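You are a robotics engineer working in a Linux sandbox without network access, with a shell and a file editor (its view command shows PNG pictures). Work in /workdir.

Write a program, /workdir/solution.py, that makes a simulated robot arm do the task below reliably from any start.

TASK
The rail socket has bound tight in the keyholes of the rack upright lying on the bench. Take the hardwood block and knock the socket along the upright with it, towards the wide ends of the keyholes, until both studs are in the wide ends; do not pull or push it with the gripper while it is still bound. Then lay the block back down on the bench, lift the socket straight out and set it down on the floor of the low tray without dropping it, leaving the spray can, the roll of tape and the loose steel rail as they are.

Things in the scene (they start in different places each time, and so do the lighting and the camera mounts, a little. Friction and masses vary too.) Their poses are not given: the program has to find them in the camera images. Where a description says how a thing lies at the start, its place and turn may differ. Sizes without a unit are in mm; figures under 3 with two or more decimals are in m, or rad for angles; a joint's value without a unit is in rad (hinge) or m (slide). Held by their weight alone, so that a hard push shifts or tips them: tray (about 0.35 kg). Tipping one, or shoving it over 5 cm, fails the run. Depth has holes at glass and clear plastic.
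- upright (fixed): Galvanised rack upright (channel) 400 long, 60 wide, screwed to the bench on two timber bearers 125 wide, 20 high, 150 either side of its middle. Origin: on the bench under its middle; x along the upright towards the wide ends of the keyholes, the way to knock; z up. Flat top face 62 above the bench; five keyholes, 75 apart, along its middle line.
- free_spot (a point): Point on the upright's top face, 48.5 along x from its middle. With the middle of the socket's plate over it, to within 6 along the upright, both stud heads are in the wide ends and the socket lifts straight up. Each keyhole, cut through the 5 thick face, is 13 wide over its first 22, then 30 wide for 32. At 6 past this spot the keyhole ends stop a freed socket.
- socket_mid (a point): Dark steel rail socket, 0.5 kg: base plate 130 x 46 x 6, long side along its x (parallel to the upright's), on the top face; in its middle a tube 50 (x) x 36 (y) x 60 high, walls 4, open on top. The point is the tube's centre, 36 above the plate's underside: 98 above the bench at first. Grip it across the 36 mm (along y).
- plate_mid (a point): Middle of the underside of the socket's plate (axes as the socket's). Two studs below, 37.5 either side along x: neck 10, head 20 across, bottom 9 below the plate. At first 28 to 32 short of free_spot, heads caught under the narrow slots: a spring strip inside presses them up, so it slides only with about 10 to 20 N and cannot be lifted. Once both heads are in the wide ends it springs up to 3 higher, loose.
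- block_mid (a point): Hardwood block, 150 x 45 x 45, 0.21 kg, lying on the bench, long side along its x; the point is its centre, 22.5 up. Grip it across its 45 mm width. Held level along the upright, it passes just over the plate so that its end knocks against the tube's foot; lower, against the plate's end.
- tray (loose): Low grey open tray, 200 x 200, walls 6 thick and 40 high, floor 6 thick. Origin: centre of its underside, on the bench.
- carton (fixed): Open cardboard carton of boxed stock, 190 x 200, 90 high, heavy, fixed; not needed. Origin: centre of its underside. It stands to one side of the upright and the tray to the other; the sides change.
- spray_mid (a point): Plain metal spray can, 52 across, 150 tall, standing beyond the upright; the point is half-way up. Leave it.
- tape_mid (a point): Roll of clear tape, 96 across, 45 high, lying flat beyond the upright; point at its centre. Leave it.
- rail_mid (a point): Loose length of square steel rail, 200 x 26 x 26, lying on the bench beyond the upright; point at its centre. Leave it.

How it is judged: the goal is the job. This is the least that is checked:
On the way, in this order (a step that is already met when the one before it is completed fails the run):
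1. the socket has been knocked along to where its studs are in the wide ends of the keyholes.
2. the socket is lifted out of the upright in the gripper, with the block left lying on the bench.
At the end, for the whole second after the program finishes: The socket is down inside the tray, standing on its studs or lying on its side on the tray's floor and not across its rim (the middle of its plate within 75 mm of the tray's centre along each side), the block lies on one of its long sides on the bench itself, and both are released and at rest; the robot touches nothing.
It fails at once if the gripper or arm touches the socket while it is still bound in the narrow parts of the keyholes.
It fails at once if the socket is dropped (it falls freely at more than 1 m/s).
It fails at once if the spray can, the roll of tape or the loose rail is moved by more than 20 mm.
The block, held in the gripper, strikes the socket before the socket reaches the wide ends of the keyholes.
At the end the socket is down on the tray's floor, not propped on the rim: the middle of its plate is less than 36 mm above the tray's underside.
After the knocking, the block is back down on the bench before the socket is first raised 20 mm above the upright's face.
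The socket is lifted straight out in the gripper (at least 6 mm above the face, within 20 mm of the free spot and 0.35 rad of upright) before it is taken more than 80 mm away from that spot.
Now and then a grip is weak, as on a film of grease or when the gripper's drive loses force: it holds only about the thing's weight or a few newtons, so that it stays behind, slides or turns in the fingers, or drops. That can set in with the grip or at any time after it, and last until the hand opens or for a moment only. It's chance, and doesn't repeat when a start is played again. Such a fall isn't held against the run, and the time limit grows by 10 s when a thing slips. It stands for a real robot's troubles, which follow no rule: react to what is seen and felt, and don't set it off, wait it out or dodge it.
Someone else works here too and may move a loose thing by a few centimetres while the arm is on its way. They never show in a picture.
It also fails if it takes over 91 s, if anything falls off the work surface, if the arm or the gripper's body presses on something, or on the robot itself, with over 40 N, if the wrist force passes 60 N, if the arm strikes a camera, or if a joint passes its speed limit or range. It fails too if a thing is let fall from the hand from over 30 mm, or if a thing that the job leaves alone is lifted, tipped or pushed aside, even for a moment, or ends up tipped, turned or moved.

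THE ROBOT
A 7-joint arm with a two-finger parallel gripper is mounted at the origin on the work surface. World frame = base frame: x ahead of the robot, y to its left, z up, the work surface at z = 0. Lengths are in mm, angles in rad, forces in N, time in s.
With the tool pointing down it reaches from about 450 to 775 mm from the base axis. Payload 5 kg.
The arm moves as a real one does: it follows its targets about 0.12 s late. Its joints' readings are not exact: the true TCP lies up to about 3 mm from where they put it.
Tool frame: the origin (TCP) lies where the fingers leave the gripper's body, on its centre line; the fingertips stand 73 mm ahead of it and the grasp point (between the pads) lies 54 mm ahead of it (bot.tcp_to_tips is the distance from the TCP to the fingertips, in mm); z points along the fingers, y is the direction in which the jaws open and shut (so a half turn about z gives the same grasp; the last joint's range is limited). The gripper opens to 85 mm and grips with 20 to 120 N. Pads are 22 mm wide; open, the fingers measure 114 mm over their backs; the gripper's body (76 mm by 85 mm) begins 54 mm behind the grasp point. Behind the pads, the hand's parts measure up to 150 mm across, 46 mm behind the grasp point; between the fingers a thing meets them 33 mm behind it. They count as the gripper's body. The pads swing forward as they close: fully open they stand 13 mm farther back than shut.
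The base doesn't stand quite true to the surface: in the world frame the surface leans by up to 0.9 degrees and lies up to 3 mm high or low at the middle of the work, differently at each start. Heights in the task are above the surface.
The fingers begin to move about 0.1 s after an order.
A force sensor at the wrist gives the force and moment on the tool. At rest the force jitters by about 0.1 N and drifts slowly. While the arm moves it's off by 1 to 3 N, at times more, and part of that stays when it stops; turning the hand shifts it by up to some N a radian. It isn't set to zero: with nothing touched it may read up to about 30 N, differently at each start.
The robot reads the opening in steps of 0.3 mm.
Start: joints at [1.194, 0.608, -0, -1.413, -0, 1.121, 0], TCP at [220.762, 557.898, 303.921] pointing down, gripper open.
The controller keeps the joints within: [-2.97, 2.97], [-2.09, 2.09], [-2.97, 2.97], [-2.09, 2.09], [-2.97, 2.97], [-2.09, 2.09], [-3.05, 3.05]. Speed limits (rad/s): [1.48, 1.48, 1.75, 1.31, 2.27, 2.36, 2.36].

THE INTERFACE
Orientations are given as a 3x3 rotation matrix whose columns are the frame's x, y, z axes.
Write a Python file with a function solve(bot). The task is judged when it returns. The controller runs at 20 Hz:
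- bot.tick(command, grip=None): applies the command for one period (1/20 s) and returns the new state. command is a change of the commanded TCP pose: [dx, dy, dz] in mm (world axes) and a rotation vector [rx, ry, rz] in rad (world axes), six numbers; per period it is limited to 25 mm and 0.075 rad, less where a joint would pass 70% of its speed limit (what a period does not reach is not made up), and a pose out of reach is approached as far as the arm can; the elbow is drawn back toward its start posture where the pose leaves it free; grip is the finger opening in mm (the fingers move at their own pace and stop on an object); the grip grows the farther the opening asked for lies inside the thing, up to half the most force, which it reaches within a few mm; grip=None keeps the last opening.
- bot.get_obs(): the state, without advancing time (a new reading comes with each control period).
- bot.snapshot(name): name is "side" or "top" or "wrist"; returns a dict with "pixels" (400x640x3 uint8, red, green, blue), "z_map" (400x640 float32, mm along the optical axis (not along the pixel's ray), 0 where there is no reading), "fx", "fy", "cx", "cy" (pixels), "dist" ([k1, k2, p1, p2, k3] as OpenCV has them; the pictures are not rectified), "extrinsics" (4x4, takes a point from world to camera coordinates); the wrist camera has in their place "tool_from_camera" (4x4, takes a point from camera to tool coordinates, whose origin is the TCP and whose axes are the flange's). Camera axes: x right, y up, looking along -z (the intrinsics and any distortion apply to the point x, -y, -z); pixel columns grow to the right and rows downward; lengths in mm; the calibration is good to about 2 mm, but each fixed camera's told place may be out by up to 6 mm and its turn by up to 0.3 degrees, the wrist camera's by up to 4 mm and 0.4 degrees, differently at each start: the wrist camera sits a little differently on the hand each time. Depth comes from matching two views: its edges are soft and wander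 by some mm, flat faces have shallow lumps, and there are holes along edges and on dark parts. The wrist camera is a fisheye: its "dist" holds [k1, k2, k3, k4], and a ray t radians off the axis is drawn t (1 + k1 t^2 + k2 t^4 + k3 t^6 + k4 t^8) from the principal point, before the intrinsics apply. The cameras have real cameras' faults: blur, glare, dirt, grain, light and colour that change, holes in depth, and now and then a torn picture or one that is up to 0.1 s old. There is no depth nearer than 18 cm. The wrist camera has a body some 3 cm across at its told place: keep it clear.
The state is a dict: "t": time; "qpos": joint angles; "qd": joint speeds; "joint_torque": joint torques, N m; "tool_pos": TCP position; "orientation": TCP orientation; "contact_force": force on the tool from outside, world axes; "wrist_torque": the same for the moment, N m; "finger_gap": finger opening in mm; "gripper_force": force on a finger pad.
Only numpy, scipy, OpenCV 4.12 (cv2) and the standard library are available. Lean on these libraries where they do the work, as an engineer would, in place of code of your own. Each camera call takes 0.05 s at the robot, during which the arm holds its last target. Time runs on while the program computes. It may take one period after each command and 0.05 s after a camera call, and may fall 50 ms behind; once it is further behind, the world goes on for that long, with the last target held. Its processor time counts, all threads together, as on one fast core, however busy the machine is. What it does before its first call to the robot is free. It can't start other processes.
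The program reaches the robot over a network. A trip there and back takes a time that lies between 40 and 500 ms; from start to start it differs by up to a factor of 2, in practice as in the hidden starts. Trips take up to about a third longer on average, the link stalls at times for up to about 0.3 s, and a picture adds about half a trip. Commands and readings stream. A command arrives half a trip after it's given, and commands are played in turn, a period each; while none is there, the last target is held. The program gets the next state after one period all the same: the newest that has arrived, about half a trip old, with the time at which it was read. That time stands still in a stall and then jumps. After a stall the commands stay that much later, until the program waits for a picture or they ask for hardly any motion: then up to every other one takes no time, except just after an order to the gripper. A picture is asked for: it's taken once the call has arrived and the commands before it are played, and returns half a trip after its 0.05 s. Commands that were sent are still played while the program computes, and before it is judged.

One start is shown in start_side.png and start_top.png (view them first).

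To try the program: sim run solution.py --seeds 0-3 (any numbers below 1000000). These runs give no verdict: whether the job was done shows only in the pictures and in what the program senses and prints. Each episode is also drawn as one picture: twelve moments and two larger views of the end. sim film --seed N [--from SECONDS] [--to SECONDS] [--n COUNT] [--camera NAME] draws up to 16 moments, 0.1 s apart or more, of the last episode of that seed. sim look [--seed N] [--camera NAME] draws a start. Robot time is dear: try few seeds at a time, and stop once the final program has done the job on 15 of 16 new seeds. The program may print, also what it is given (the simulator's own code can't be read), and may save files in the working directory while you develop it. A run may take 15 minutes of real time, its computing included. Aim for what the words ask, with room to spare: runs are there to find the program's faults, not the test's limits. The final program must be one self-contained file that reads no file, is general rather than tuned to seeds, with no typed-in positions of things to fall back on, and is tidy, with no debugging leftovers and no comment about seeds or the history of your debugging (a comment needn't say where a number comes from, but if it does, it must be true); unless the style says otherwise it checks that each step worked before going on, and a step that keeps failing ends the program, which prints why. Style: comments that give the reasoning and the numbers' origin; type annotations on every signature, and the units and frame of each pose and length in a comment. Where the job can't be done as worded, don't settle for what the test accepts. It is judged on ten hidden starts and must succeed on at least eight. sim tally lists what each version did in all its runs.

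View /workdir/start_side.png

View /workdir/start_top.png

```bash
cd /workdir; ls -la; sim --help; sim run --help; sim film --help; sim look --help; python3 -V; nproc; python3 -c "import matplotlib; print(matplotlib.__version__)"
```

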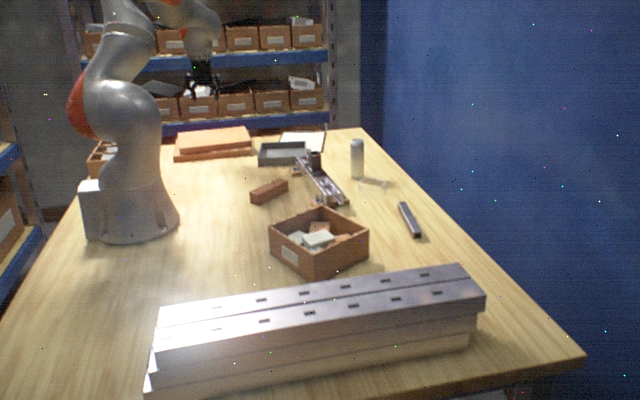

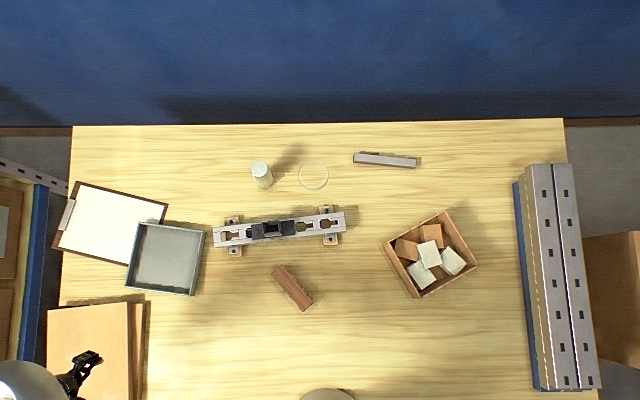

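```text
total 804
drwxr-xr-x  3 agent agent   4096 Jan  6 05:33 .
drwxr-xr-x 23 root  root    4096 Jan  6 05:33 ..
drwxr-xr-x  2 agent agent   4096 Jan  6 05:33 pics
-rw-r--r--  1 agent agent 416543 Jan  1  1970 start_side.png
-rw-r--r--  1 agent agent 390953 Jan  1  1970 start_top.png
usage: sim [-h] {run,look,film,tally} ...

positional arguments:
  {run,look,film,tally}

options:
  -h, --help            show this help message and exit
usage: sim run [-h] [--seeds SEEDS] [--film] program

positional arguments:
  program

options:
  -h, --help     show this help message and exit
  --seeds SEEDS
  --film
usage: sim film [-h] [--seed SEED] [--from START] [--to STOP] [--n N]
                [--camera CAMERA]

options:
  -h, --help       show this help message and exit
  --seed SEED
  --from START
  --to STOP
  --n N
  --camera CAMERA
usage: sim look [-h] [--seed SEED] [--camera CAMERA]

options:
  -h, --help       show this help message and exit
  --seed SEED
  --camera CAMERA
Python 3.13.15
4
Traceback (most recent call last):
  File "<string>", line 1, in <module>
    import matplotlib; print(matplotlib.__version__)
    ^^^^^^^^^^^^^^^^^
ModuleNotFoundError: No module named 'matplotlib'
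```

```bash
cd /workdir; for s in 1 2 3 4 5 6; do sim look --seed $s --camera top; done; sim look --seed 1 --camera wrist; ls pics; sim tally
```

```text
picture: /workdir/pics/look_1.png
picture: /workdir/pics/look_2.png
picture: /workdir/pics/look_3.png
picture: /workdir/pics/look_4.png
picture: /workdir/pics/look_5.png
picture: /workdir/pics/look_6.png
picture: /workdir/pics/look_7.png
look_1.png
look_2.png
look_3.png
look_4.png
look_5.png
look_6.png
look_7.png
no runs yet
```

```bash
cd /workdir; python3 -c "
import cv2,numpy as np
I=[cv2.imread(f'pics/look_{i}.png') for i in range(1,8)]
print([i.shape for i in I])
cv2.imwrite('m.png',np.vstack([np.hstack(I[i:i+2]) for i in (0,2,4)]))"
```

View /workdir/m.png

View /workdir/pics/look_7.png

```text
[(400, 640, 3), (400, 640, 3), (400, 640, 3), (400, 640, 3), (400, 640, 3), (400, 640, 3), (400, 640, 3)]
```

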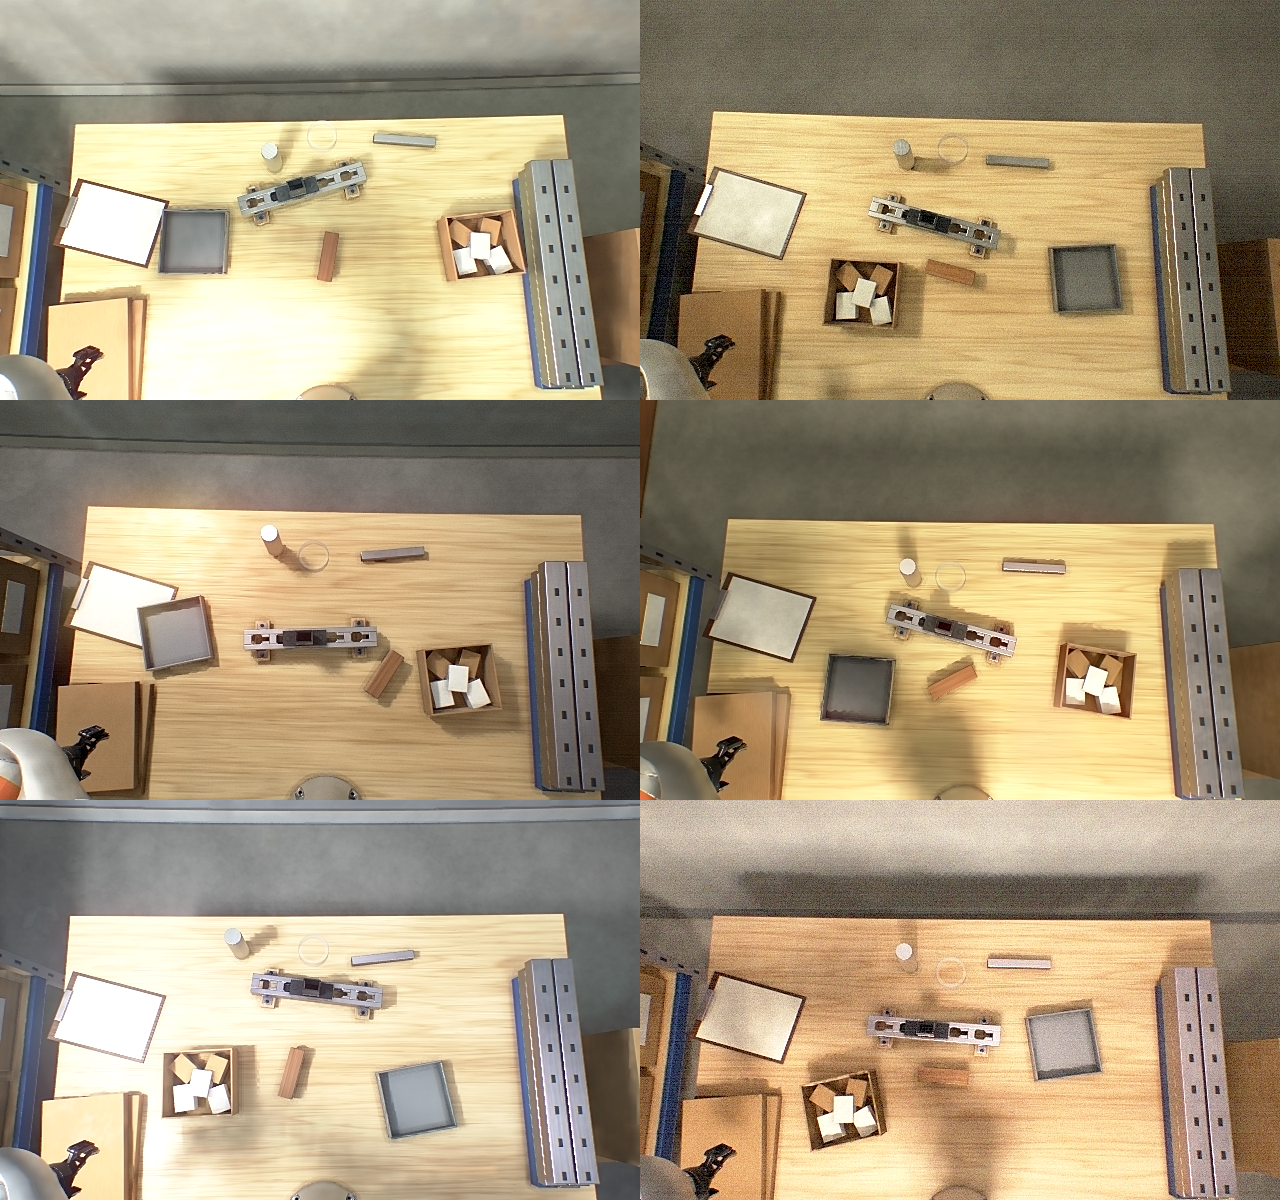

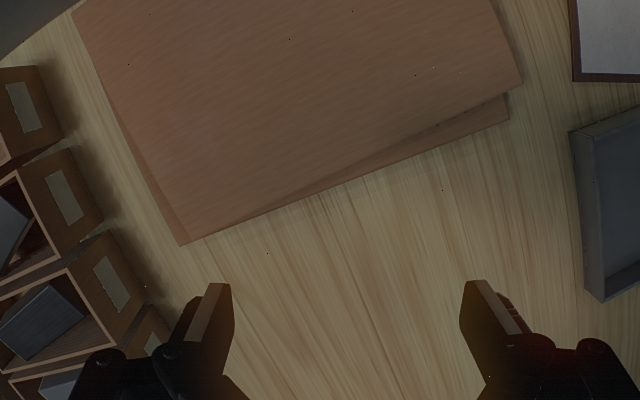

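```bash
cd /workdir; mkdir -p data; cat > probe.py <<'E'
import numpy as np, pickle, time, os
from scipy.spatial.transform import Rotation as Ro
def solve(bot):
    D={}
    o=bot.get_obs(); print({k:np.round(v,3).tolist() for k,v in o.items()}, bot.tcp_to_tips)
    for n in ('top','side','wrist'):
        D[n]=(bot.snapshot(n),bot.get_obs()); print(n,bot.get_obs()['t'])
    p=np.array(o['tool_pos'],float);R=np.array(o['orientation'])
    log=[]
    def go(p1,yaw,n):
        nonlocal p,R
        R1=Ro.from_euler('z',yaw).as_matrix()@np.diag([-1,1,-1.])
        rv=Ro.from_matrix(R1@R.T).as_rotvec(); d=np.array(p1)-p
        s=np.linspace(0,1,n+1); s=s*s*(3-2*s)
        for ds in np.diff(s):
            o=bot.tick(np.r_[d*ds,rv*ds]); log.append(o)
        for i in range(14): o=bot.tick(np.zeros(6)); log.append(o)
        p=np.array(p1,float);R=R1
        print(o['t'],np.round(o['tool_pos']-p,2),np.round(o['qpos'],2),np.round(o['contact_force'],1))
    go([560,60,300],np.pi/2,50)
    D['w1']=(bot.snapshot('wrist'),bot.get_obs())
    go([560,60,300],0,36)
    D['w2']=(bot.snapshot('wrist'),bot.get_obs())
    D['log']=log
    pickle.dump(D,open('data/p_%d.pkl'%int(time.time()*1000),'wb'))
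E
sim run probe.py --seeds 1-2; ls data pics
```

```text
seed 1: ran (8.18 s)
  peaks (forces smoothed over 0.04 s; joint_speed as a share of its limit): {'wrist_N': 1.47, 'joint_speed': 0.52}
  printed:
    {'t': 0.0, 'qpos': [1.194, 0.608, 0.0, -1.413, 0.0, 1.121, -0.0], 'qd': [-0.002, -0.0, 0.002, 0.002, 0.001, 0.003, 0.001], 'joint_torque': [-0.687, -57.955, -0.758, 23.99, -0.655, -0.001, 0.018], 'tool_pos': [220.76, 557.897, 303.918], 'orientation': [[0.368, 0.93, -0.0], [0.93, -0.368, -0.0], [-0.0, -0.0, -1.0]], 'contact_force': [1.955, -12.426, -5.641], 'wrist_torque': [-0.135, 0.043, -0.153], 'gripper_force': 0.0, 'finger_gap': 85.255} 72.6
    top 0.1583
    side 0.3917
    wrist 0.625
    3.825 [-0.   -0.01 -0.01] [ 0.39  0.56 -0.4  -1.55  0.24  1.08  1.42] [-4.5 -6.4 -5.9]
    6.5833 [-0.  0. -0.] [ 0.45  0.58 -0.5  -1.55  0.3   1.09  2.94] [ 1.  -4.7 -5.7]
seed 2: ran (7.93 s)
  peaks (forces smoothed over 0.04 s; joint_speed as a share of its limit): {'wrist_N': 1.2, 'joint_speed': 0.52}
  printed:
    {'t': 0.0, 'qpos': [1.194, 0.608, 0.0, -1.413, -0.0, 1.121, 0.0], 'qd': [0.001, 0.001, 0.001, -0.002, 0.001, 0.0, 0.0], 'joint_torque': [-0.115, -58.533, -0.525, 23.737, -0.638, 0.037, -0.003], 'tool_pos': [220.756, 557.899, 303.92], 'orientation': [[0.368, 0.93, -0.0], [0.93, -0.368, -0.0], [-0.0, 0.0, -1.0]], 'contact_force': [-0.506, -4.756, -18.77], 'wrist_torque': [0.172, 0.254, -0.07], 'gripper_force': 0.0, 'finger_gap': 85.255} 72.6
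    top 0.1417
    side 0.3083
    wrist 0.5
    3.6917 [ 0.   -0.01 -0.01] [ 0.39  0.56 -0.4  -1.55  0.24  1.08  1.42] [ -3.3  -4.1 -18.5]
    6.4 [ 0.01 -0.   -0.  ] [ 0.45  0.58 -0.5  -1.55  0.3   1.09  2.94] [ -2.2  -2.5 -18.7]
seed 1 drawn, picture: /workdir/pics/film_2_1.png
seed 2 drawn, picture: /workdir/pics/film_2_2.png
2 run
data:
p_1799213678540.pkl
p_1799213679087.pkl

pics:
film_2_1.png
film_2_2.png
look_1.png
look_2.png
look_3.png
look_4.png
look_5.png
look_6.png
look_7.png
```

```bash
cd /workdir; cat > v.py <<'E'
import pickle,glob,numpy as np,cv2
np.set_printoptions(precision=3,suppress=True)
rows=[]
for f in sorted(glob.glob('data/p_*')):
    D=pickle.load(open(f,'rb'))
    for n in ('top','side','w1'):
        s=D[n][0]; print(n,{k:v for k,v in s.items() if k not in('pixels','z_map')})
        if 'extrinsics' in s: print(np.linalg.inv(s['extrinsics']))
    for n in ('top','w1','w2'):
        s=D[n][0]; z=s['z_map']; m=np.median(z[z>0])
        c=cv2.applyColorMap(np.clip((z-m+150)/250*255,0,255).astype(np.uint8),cv2.COLORMAP_TURBO); c[z==0]=0
        rows.append(np.hstack([s['pixels'][...,::-1],c]))
    print([round(o['t'],3) for o in D['log']][:40])
cv2.imwrite('m.png',np.vstack(rows[:3]));cv2.imwrite('m2.png',np.vstack(rows[3:]))
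E
python3 v.py
```

View /workdir/m.png

View /workdir/m2.png

```text
top {'fx': 401.5, 'fy': 401.5, 'cx': 319.9, 'cy': 216.10000000000002, 'dist': array([0.043, 0.   , 0.   , 0.   , 0.   ]), 'extrinsics': array([[    0.014,    -1.   ,     0.016,    -9.297],
       [    0.986,     0.017,     0.164,  -619.737],
       [   -0.164,     0.014,     0.986, -1182.589],
       [    0.   ,     0.   ,     0.   ,     1.   ]])}
[[   0.014    0.986   -0.164  417.05 ]
 [  -1.       0.017    0.014   17.377]
 [   0.016    0.164    0.986 1268.244]
 [   0.       0.       0.       1.   ]]
side {'fx': 474.3, 'fy': 474.3, 'cx': 326.2, 'cy': 172.1, 'dist': array([ 0.16, -0.22,  0.  ,  0.  ,  0.  ]), 'extrinsics': array([[    0.978,    -0.206,     0.013,  -610.251],
       [    0.07 ,     0.39 ,     0.918,  -120.014],
       [   -0.194,    -0.897,     0.396, -1516.546],
       [    0.   ,     0.   ,     0.   ,     1.   ]])}
[[    0.978     0.07     -0.194   311.18 ]
 [   -0.206     0.39     -0.897 -1439.636]
 [    0.013     0.918     0.396   719.26 ]
 [    0.        0.        0.        1.   ]]
w1 {'fx': 419.3, 'fy': 419.0, 'cx': 319.5, 'cy': 199.5, 'dist': array([-0.012,  0.   ,  0.   ,  0.   ]), 'tool_from_camera': array([[  0.001,   0.948,   0.318,  81.64 ],
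       [  1.   ,  -0.   ,  -0.002, -12.204],
       [ -0.001,   0.318,  -0.948, -70.306],
       [  0.   ,   0.   ,   0.   ,   1.   ]])}
[0.55, 0.592, 0.65, 0.7, 0.75, 0.8, 0.85, 0.9, 0.95, 1.0, 1.05, 1.1, 1.142, 1.2, 1.25, 1.3, 1.342, 1.4, 1.45, 1.5, 1.55, 1.592, 1.65, 1.7, 1.75, 1.8, 1.842, 1.9, 1.942, 2.0, 2.042, 2.1, 2.142, 2.192, 2.25, 2.3, 2.35, 2.4, 2.45, 2.5]
top {'fx': 401.5, 'fy': 401.5, 'cx': 319.9, 'cy': 216.10000000000002, 'dist': array([0.043, 0.   , 0.   , 0.   , 0.   ]), 'extrinsics': array([[   -0.02 ,    -1.   ,    -0.003,    27.071],
       [    0.988,    -0.02 ,     0.154,  -613.863],
       [   -0.154,     0.   ,     0.988, -1185.738],
       [    0.   ,     0.   ,     0.   ,     1.   ]])}
[[  -0.02     0.988   -0.154  424.687]
 [  -1.      -0.02     0.      14.666]
 [  -0.003    0.154    0.988 1266.081]
 [   0.       0.       0.       1.   ]]
side {'fx': 474.3, 'fy': 474.3, 'cx': 326.2, 'cy': 172.1, 'dist': array([ 0.16, -0.22,  0.  ,  0.  ,  0.  ]), 'extrinsics': array([[    0.977,    -0.21 ,    -0.038,  -593.035],
       [    0.117,     0.381,     0.917,  -151.112],
       [   -0.179,    -0.901,     0.396, -1519.282],
       [    0.   ,     0.   ,     0.   ,     1.   ]])}
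[[    0.977     0.117    -0.179   325.721]
 [   -0.21      0.381    -0.901 -1435.41 ]
 [   -0.038     0.917     0.396   718.502]
 [    0.        0.        0.        1.   ]]
w1 {'fx': 419.3, 'fy': 419.0, 'cx': 319.5, 'cy': 199.5, 'dist': array([-0.012,  0.   ,  0.   ,  0.   ]), 'tool_from_camera': array([[  0.001,   0.948,   0.318,  81.635],
       [  1.   ,  -0.   ,  -0.002, -12.207],
       [ -0.001,   0.318,  -0.948, -70.311],
       [  0.   ,   0.   ,   0.   ,   1.   ]])}
[0.675, 0.717, 0.775, 0.825, 0.875, 0.925, 0.975, 1.025, 1.075, 1.125, 1.175, 1.225, 1.275, 1.325, 1.375, 1.425, 1.467, 1.525, 1.567, 1.625, 1.675, 1.725, 1.775, 1.825, 1.875, 1.925, 1.975, 2.025, 2.075, 2.125, 2.175, 2.225, 2.275, 2.325, 2.375, 2.425, 2.475, 2.525, 2.575, 2.625]
```

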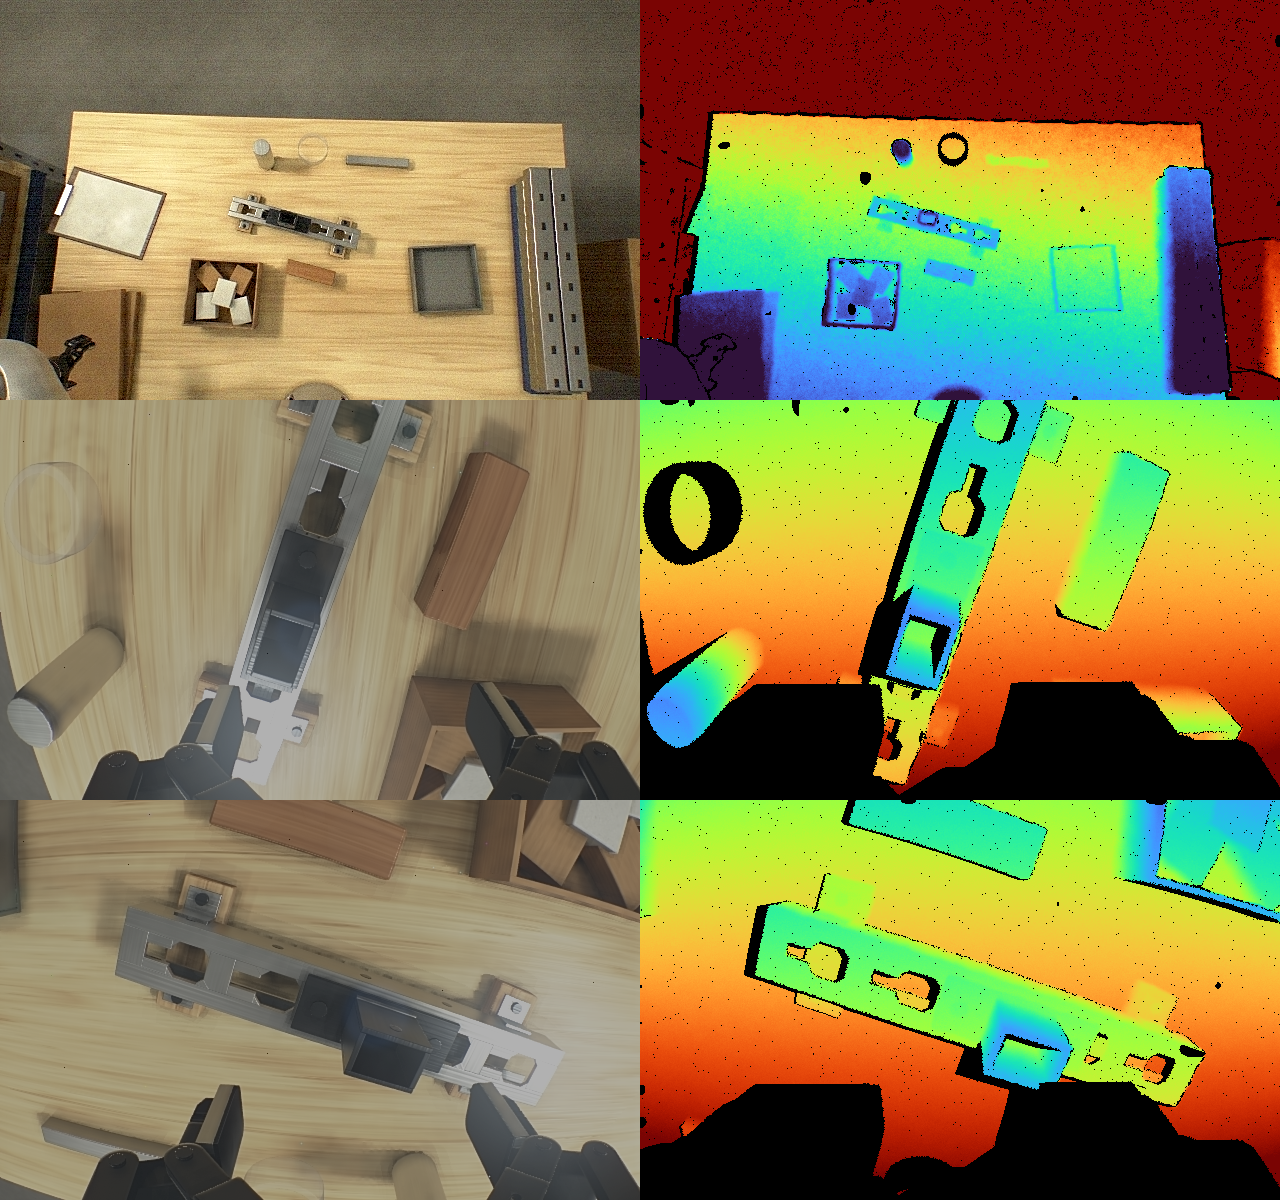

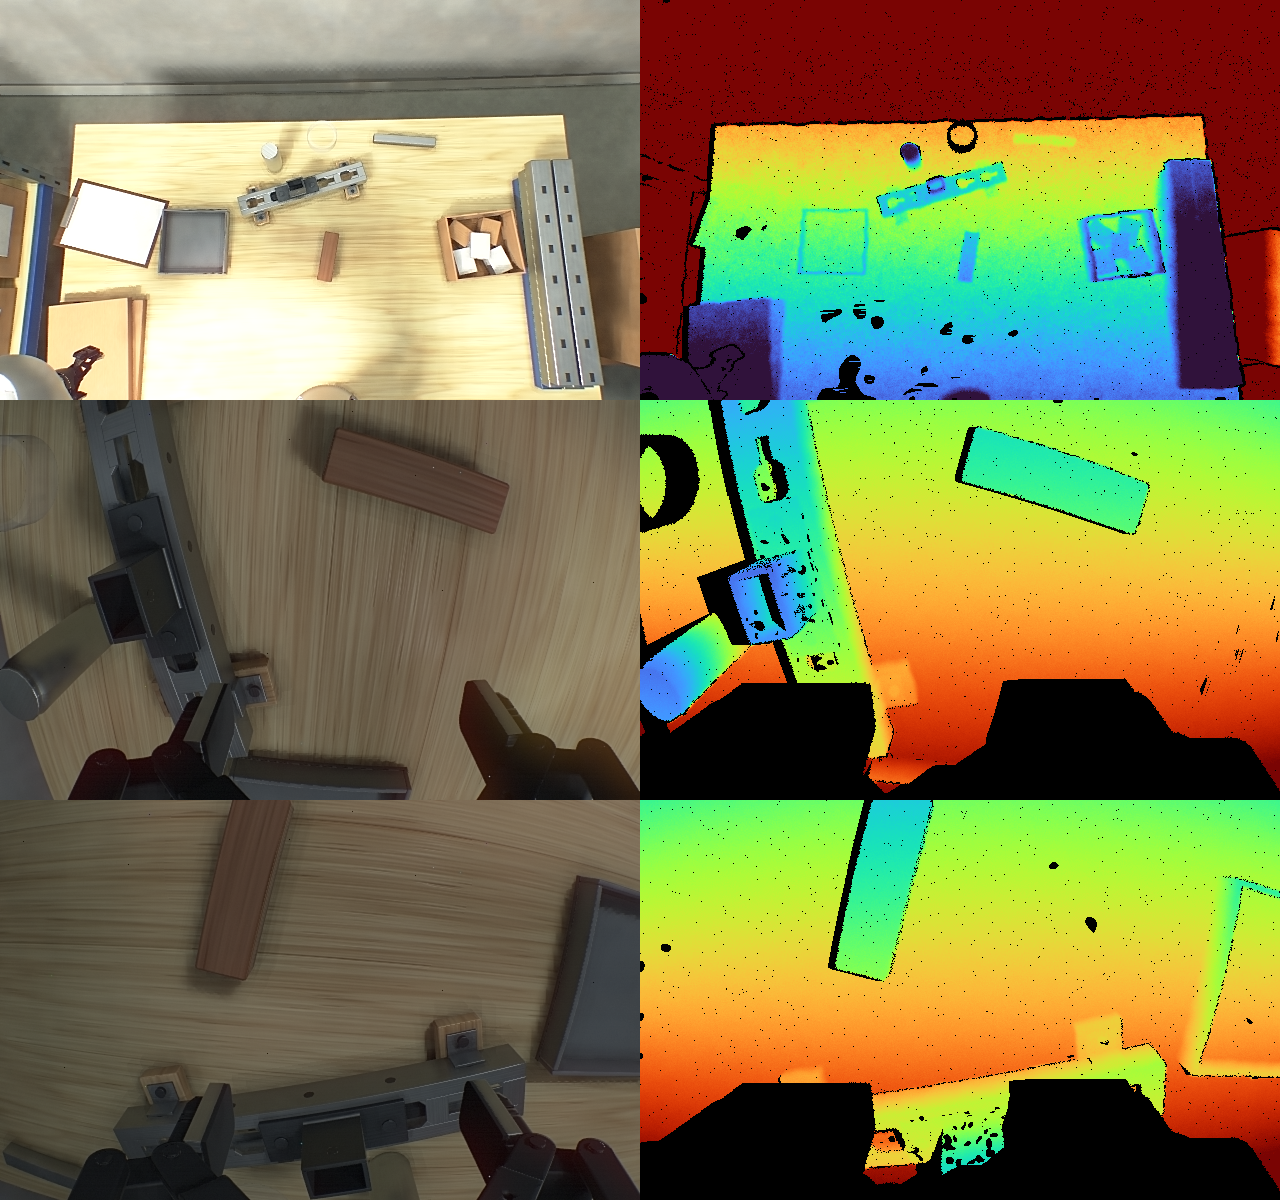

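```bash
cd /workdir; cat > v2.py <<'E'
import pickle,glob,numpy as np,cv2
np.set_printoptions(precision=3,suppress=True)
def cloud(s,o):
    K=np.array([[s['fx'],0,s['cx']],[0,s['fy'],s['cy']],[0,0,1]])
    v,u=np.mgrid[:400,:640]; px=np.stack([u,v],-1).reshape(-1,1,2).astype(np.float64)
    if 'extrinsics' in s:
        n=cv2.undistortPoints(px,K,np.array(s['dist'])); T=np.linalg.inv(s['extrinsics'])
    else:
        n=cv2.fisheye.undistortPoints(px,K,np.array(s['dist'])); W=np.eye(4);W[:3,:3]=o['orientation'];W[:3,3]=o['tool_pos'];T=W@s['tool_from_camera']
    n=n.reshape(-1,2); z=s['z_map'].ravel()
    P=np.c_[n[:,0]*z,-n[:,1]*z,-z][z>0]
    return P@T[:3,:3].T+T[:3,3]
for k,f in enumerate(sorted(glob.glob('data/p_*'))):
    D=pickle.load(open(f,'rb')); ims=[]
    for n in ('top','side','w1','w2'):
        P=cloud(*D[n]); m=(abs(P[:,2])<20)&(P[:,0]>300)&(P[:,0]<900)&(abs(P[:,1])<500)
        Q=P[m]
        for th in (10,5,4,4):
            c=np.linalg.lstsq(np.c_[Q[:,0]-600,Q[:,1],np.ones(len(Q))],Q[:,2],rcond=None)[0]
            h=P[:,2]-np.c_[P[:,0]-600,P[:,1],np.ones(len(P))]@c; Q=P[m&(abs(h)<th)]
        print(n,np.degrees(c[:2]),c[2],h[m&(abs(h)<5)].std(), np.median(h[(h>55)&(h<66)&(abs(P[:,1])<200)&(P[:,0]>550)]), np.median(h[(h>39)&(h<51)&(abs(P[:,1])<150)&(P[:,0]<600)&(P[:,0]>400)]))
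        im=np.zeros((600,800,3),np.uint8); o=np.argsort(h); P=P[o];h=h[o]
        r=((850-P[:,0])*1.4).astype(int); cc=((300-P[:,1])*1.4).astype(int); ok=(r>=0)&(r<598)&(cc>=0)&(cc<798)
        col=cv2.applyColorMap(np.clip((h+10)/150*255,0,255).astype(np.uint8)[:,None],cv2.COLORMAP_TURBO)[:,0]
        for a in range(1 if n[0]=='w' else 3):
          for b in range(1 if n[0]=='w' else 3): im[r[ok]+a,cc[ok]+b]=col[ok]
        ims.append(im)
    cv2.imwrite(f'm{k}.png',np.vstack([np.hstack(ims[:2]),np.hstack(ims[2:])]))
E
python3 v2.py
```

View /workdir/m0.png

View /workdir/m1.png

```text
top [0.128 0.529] 4.585782884849927 2.5224241640075635 60.566816462076005 44.05385377145382
side [0.248 0.542] -0.0635751625906951 2.5043109104724093 59.711465797538146 45.069684989412295
w1 [0.001 0.487] -0.0909181201099221 0.8695548522525379 61.86190876361424 44.84581811637848
w2 [0.191 0.796] -0.23267322676163926 0.8827381625993169 61.88233500699665 44.846976531483264
top [-0.819  0.311] -2.7639907499631926 2.5305554328756443 60.79070204164485 44.22726116071653
side [-0.844 -0.042] -3.2527325096916666 2.2852998065847228 59.64265149046099 44.68788181647202
w1 [-0.582 -0.027] 2.1262004687510254 0.8403519682373526 61.72842470263627 44.84872651957202
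w2 [-0.526 -0.109] 2.328213003206283 0.9367063660413258 61.48434702568585 44.855516302346096
```

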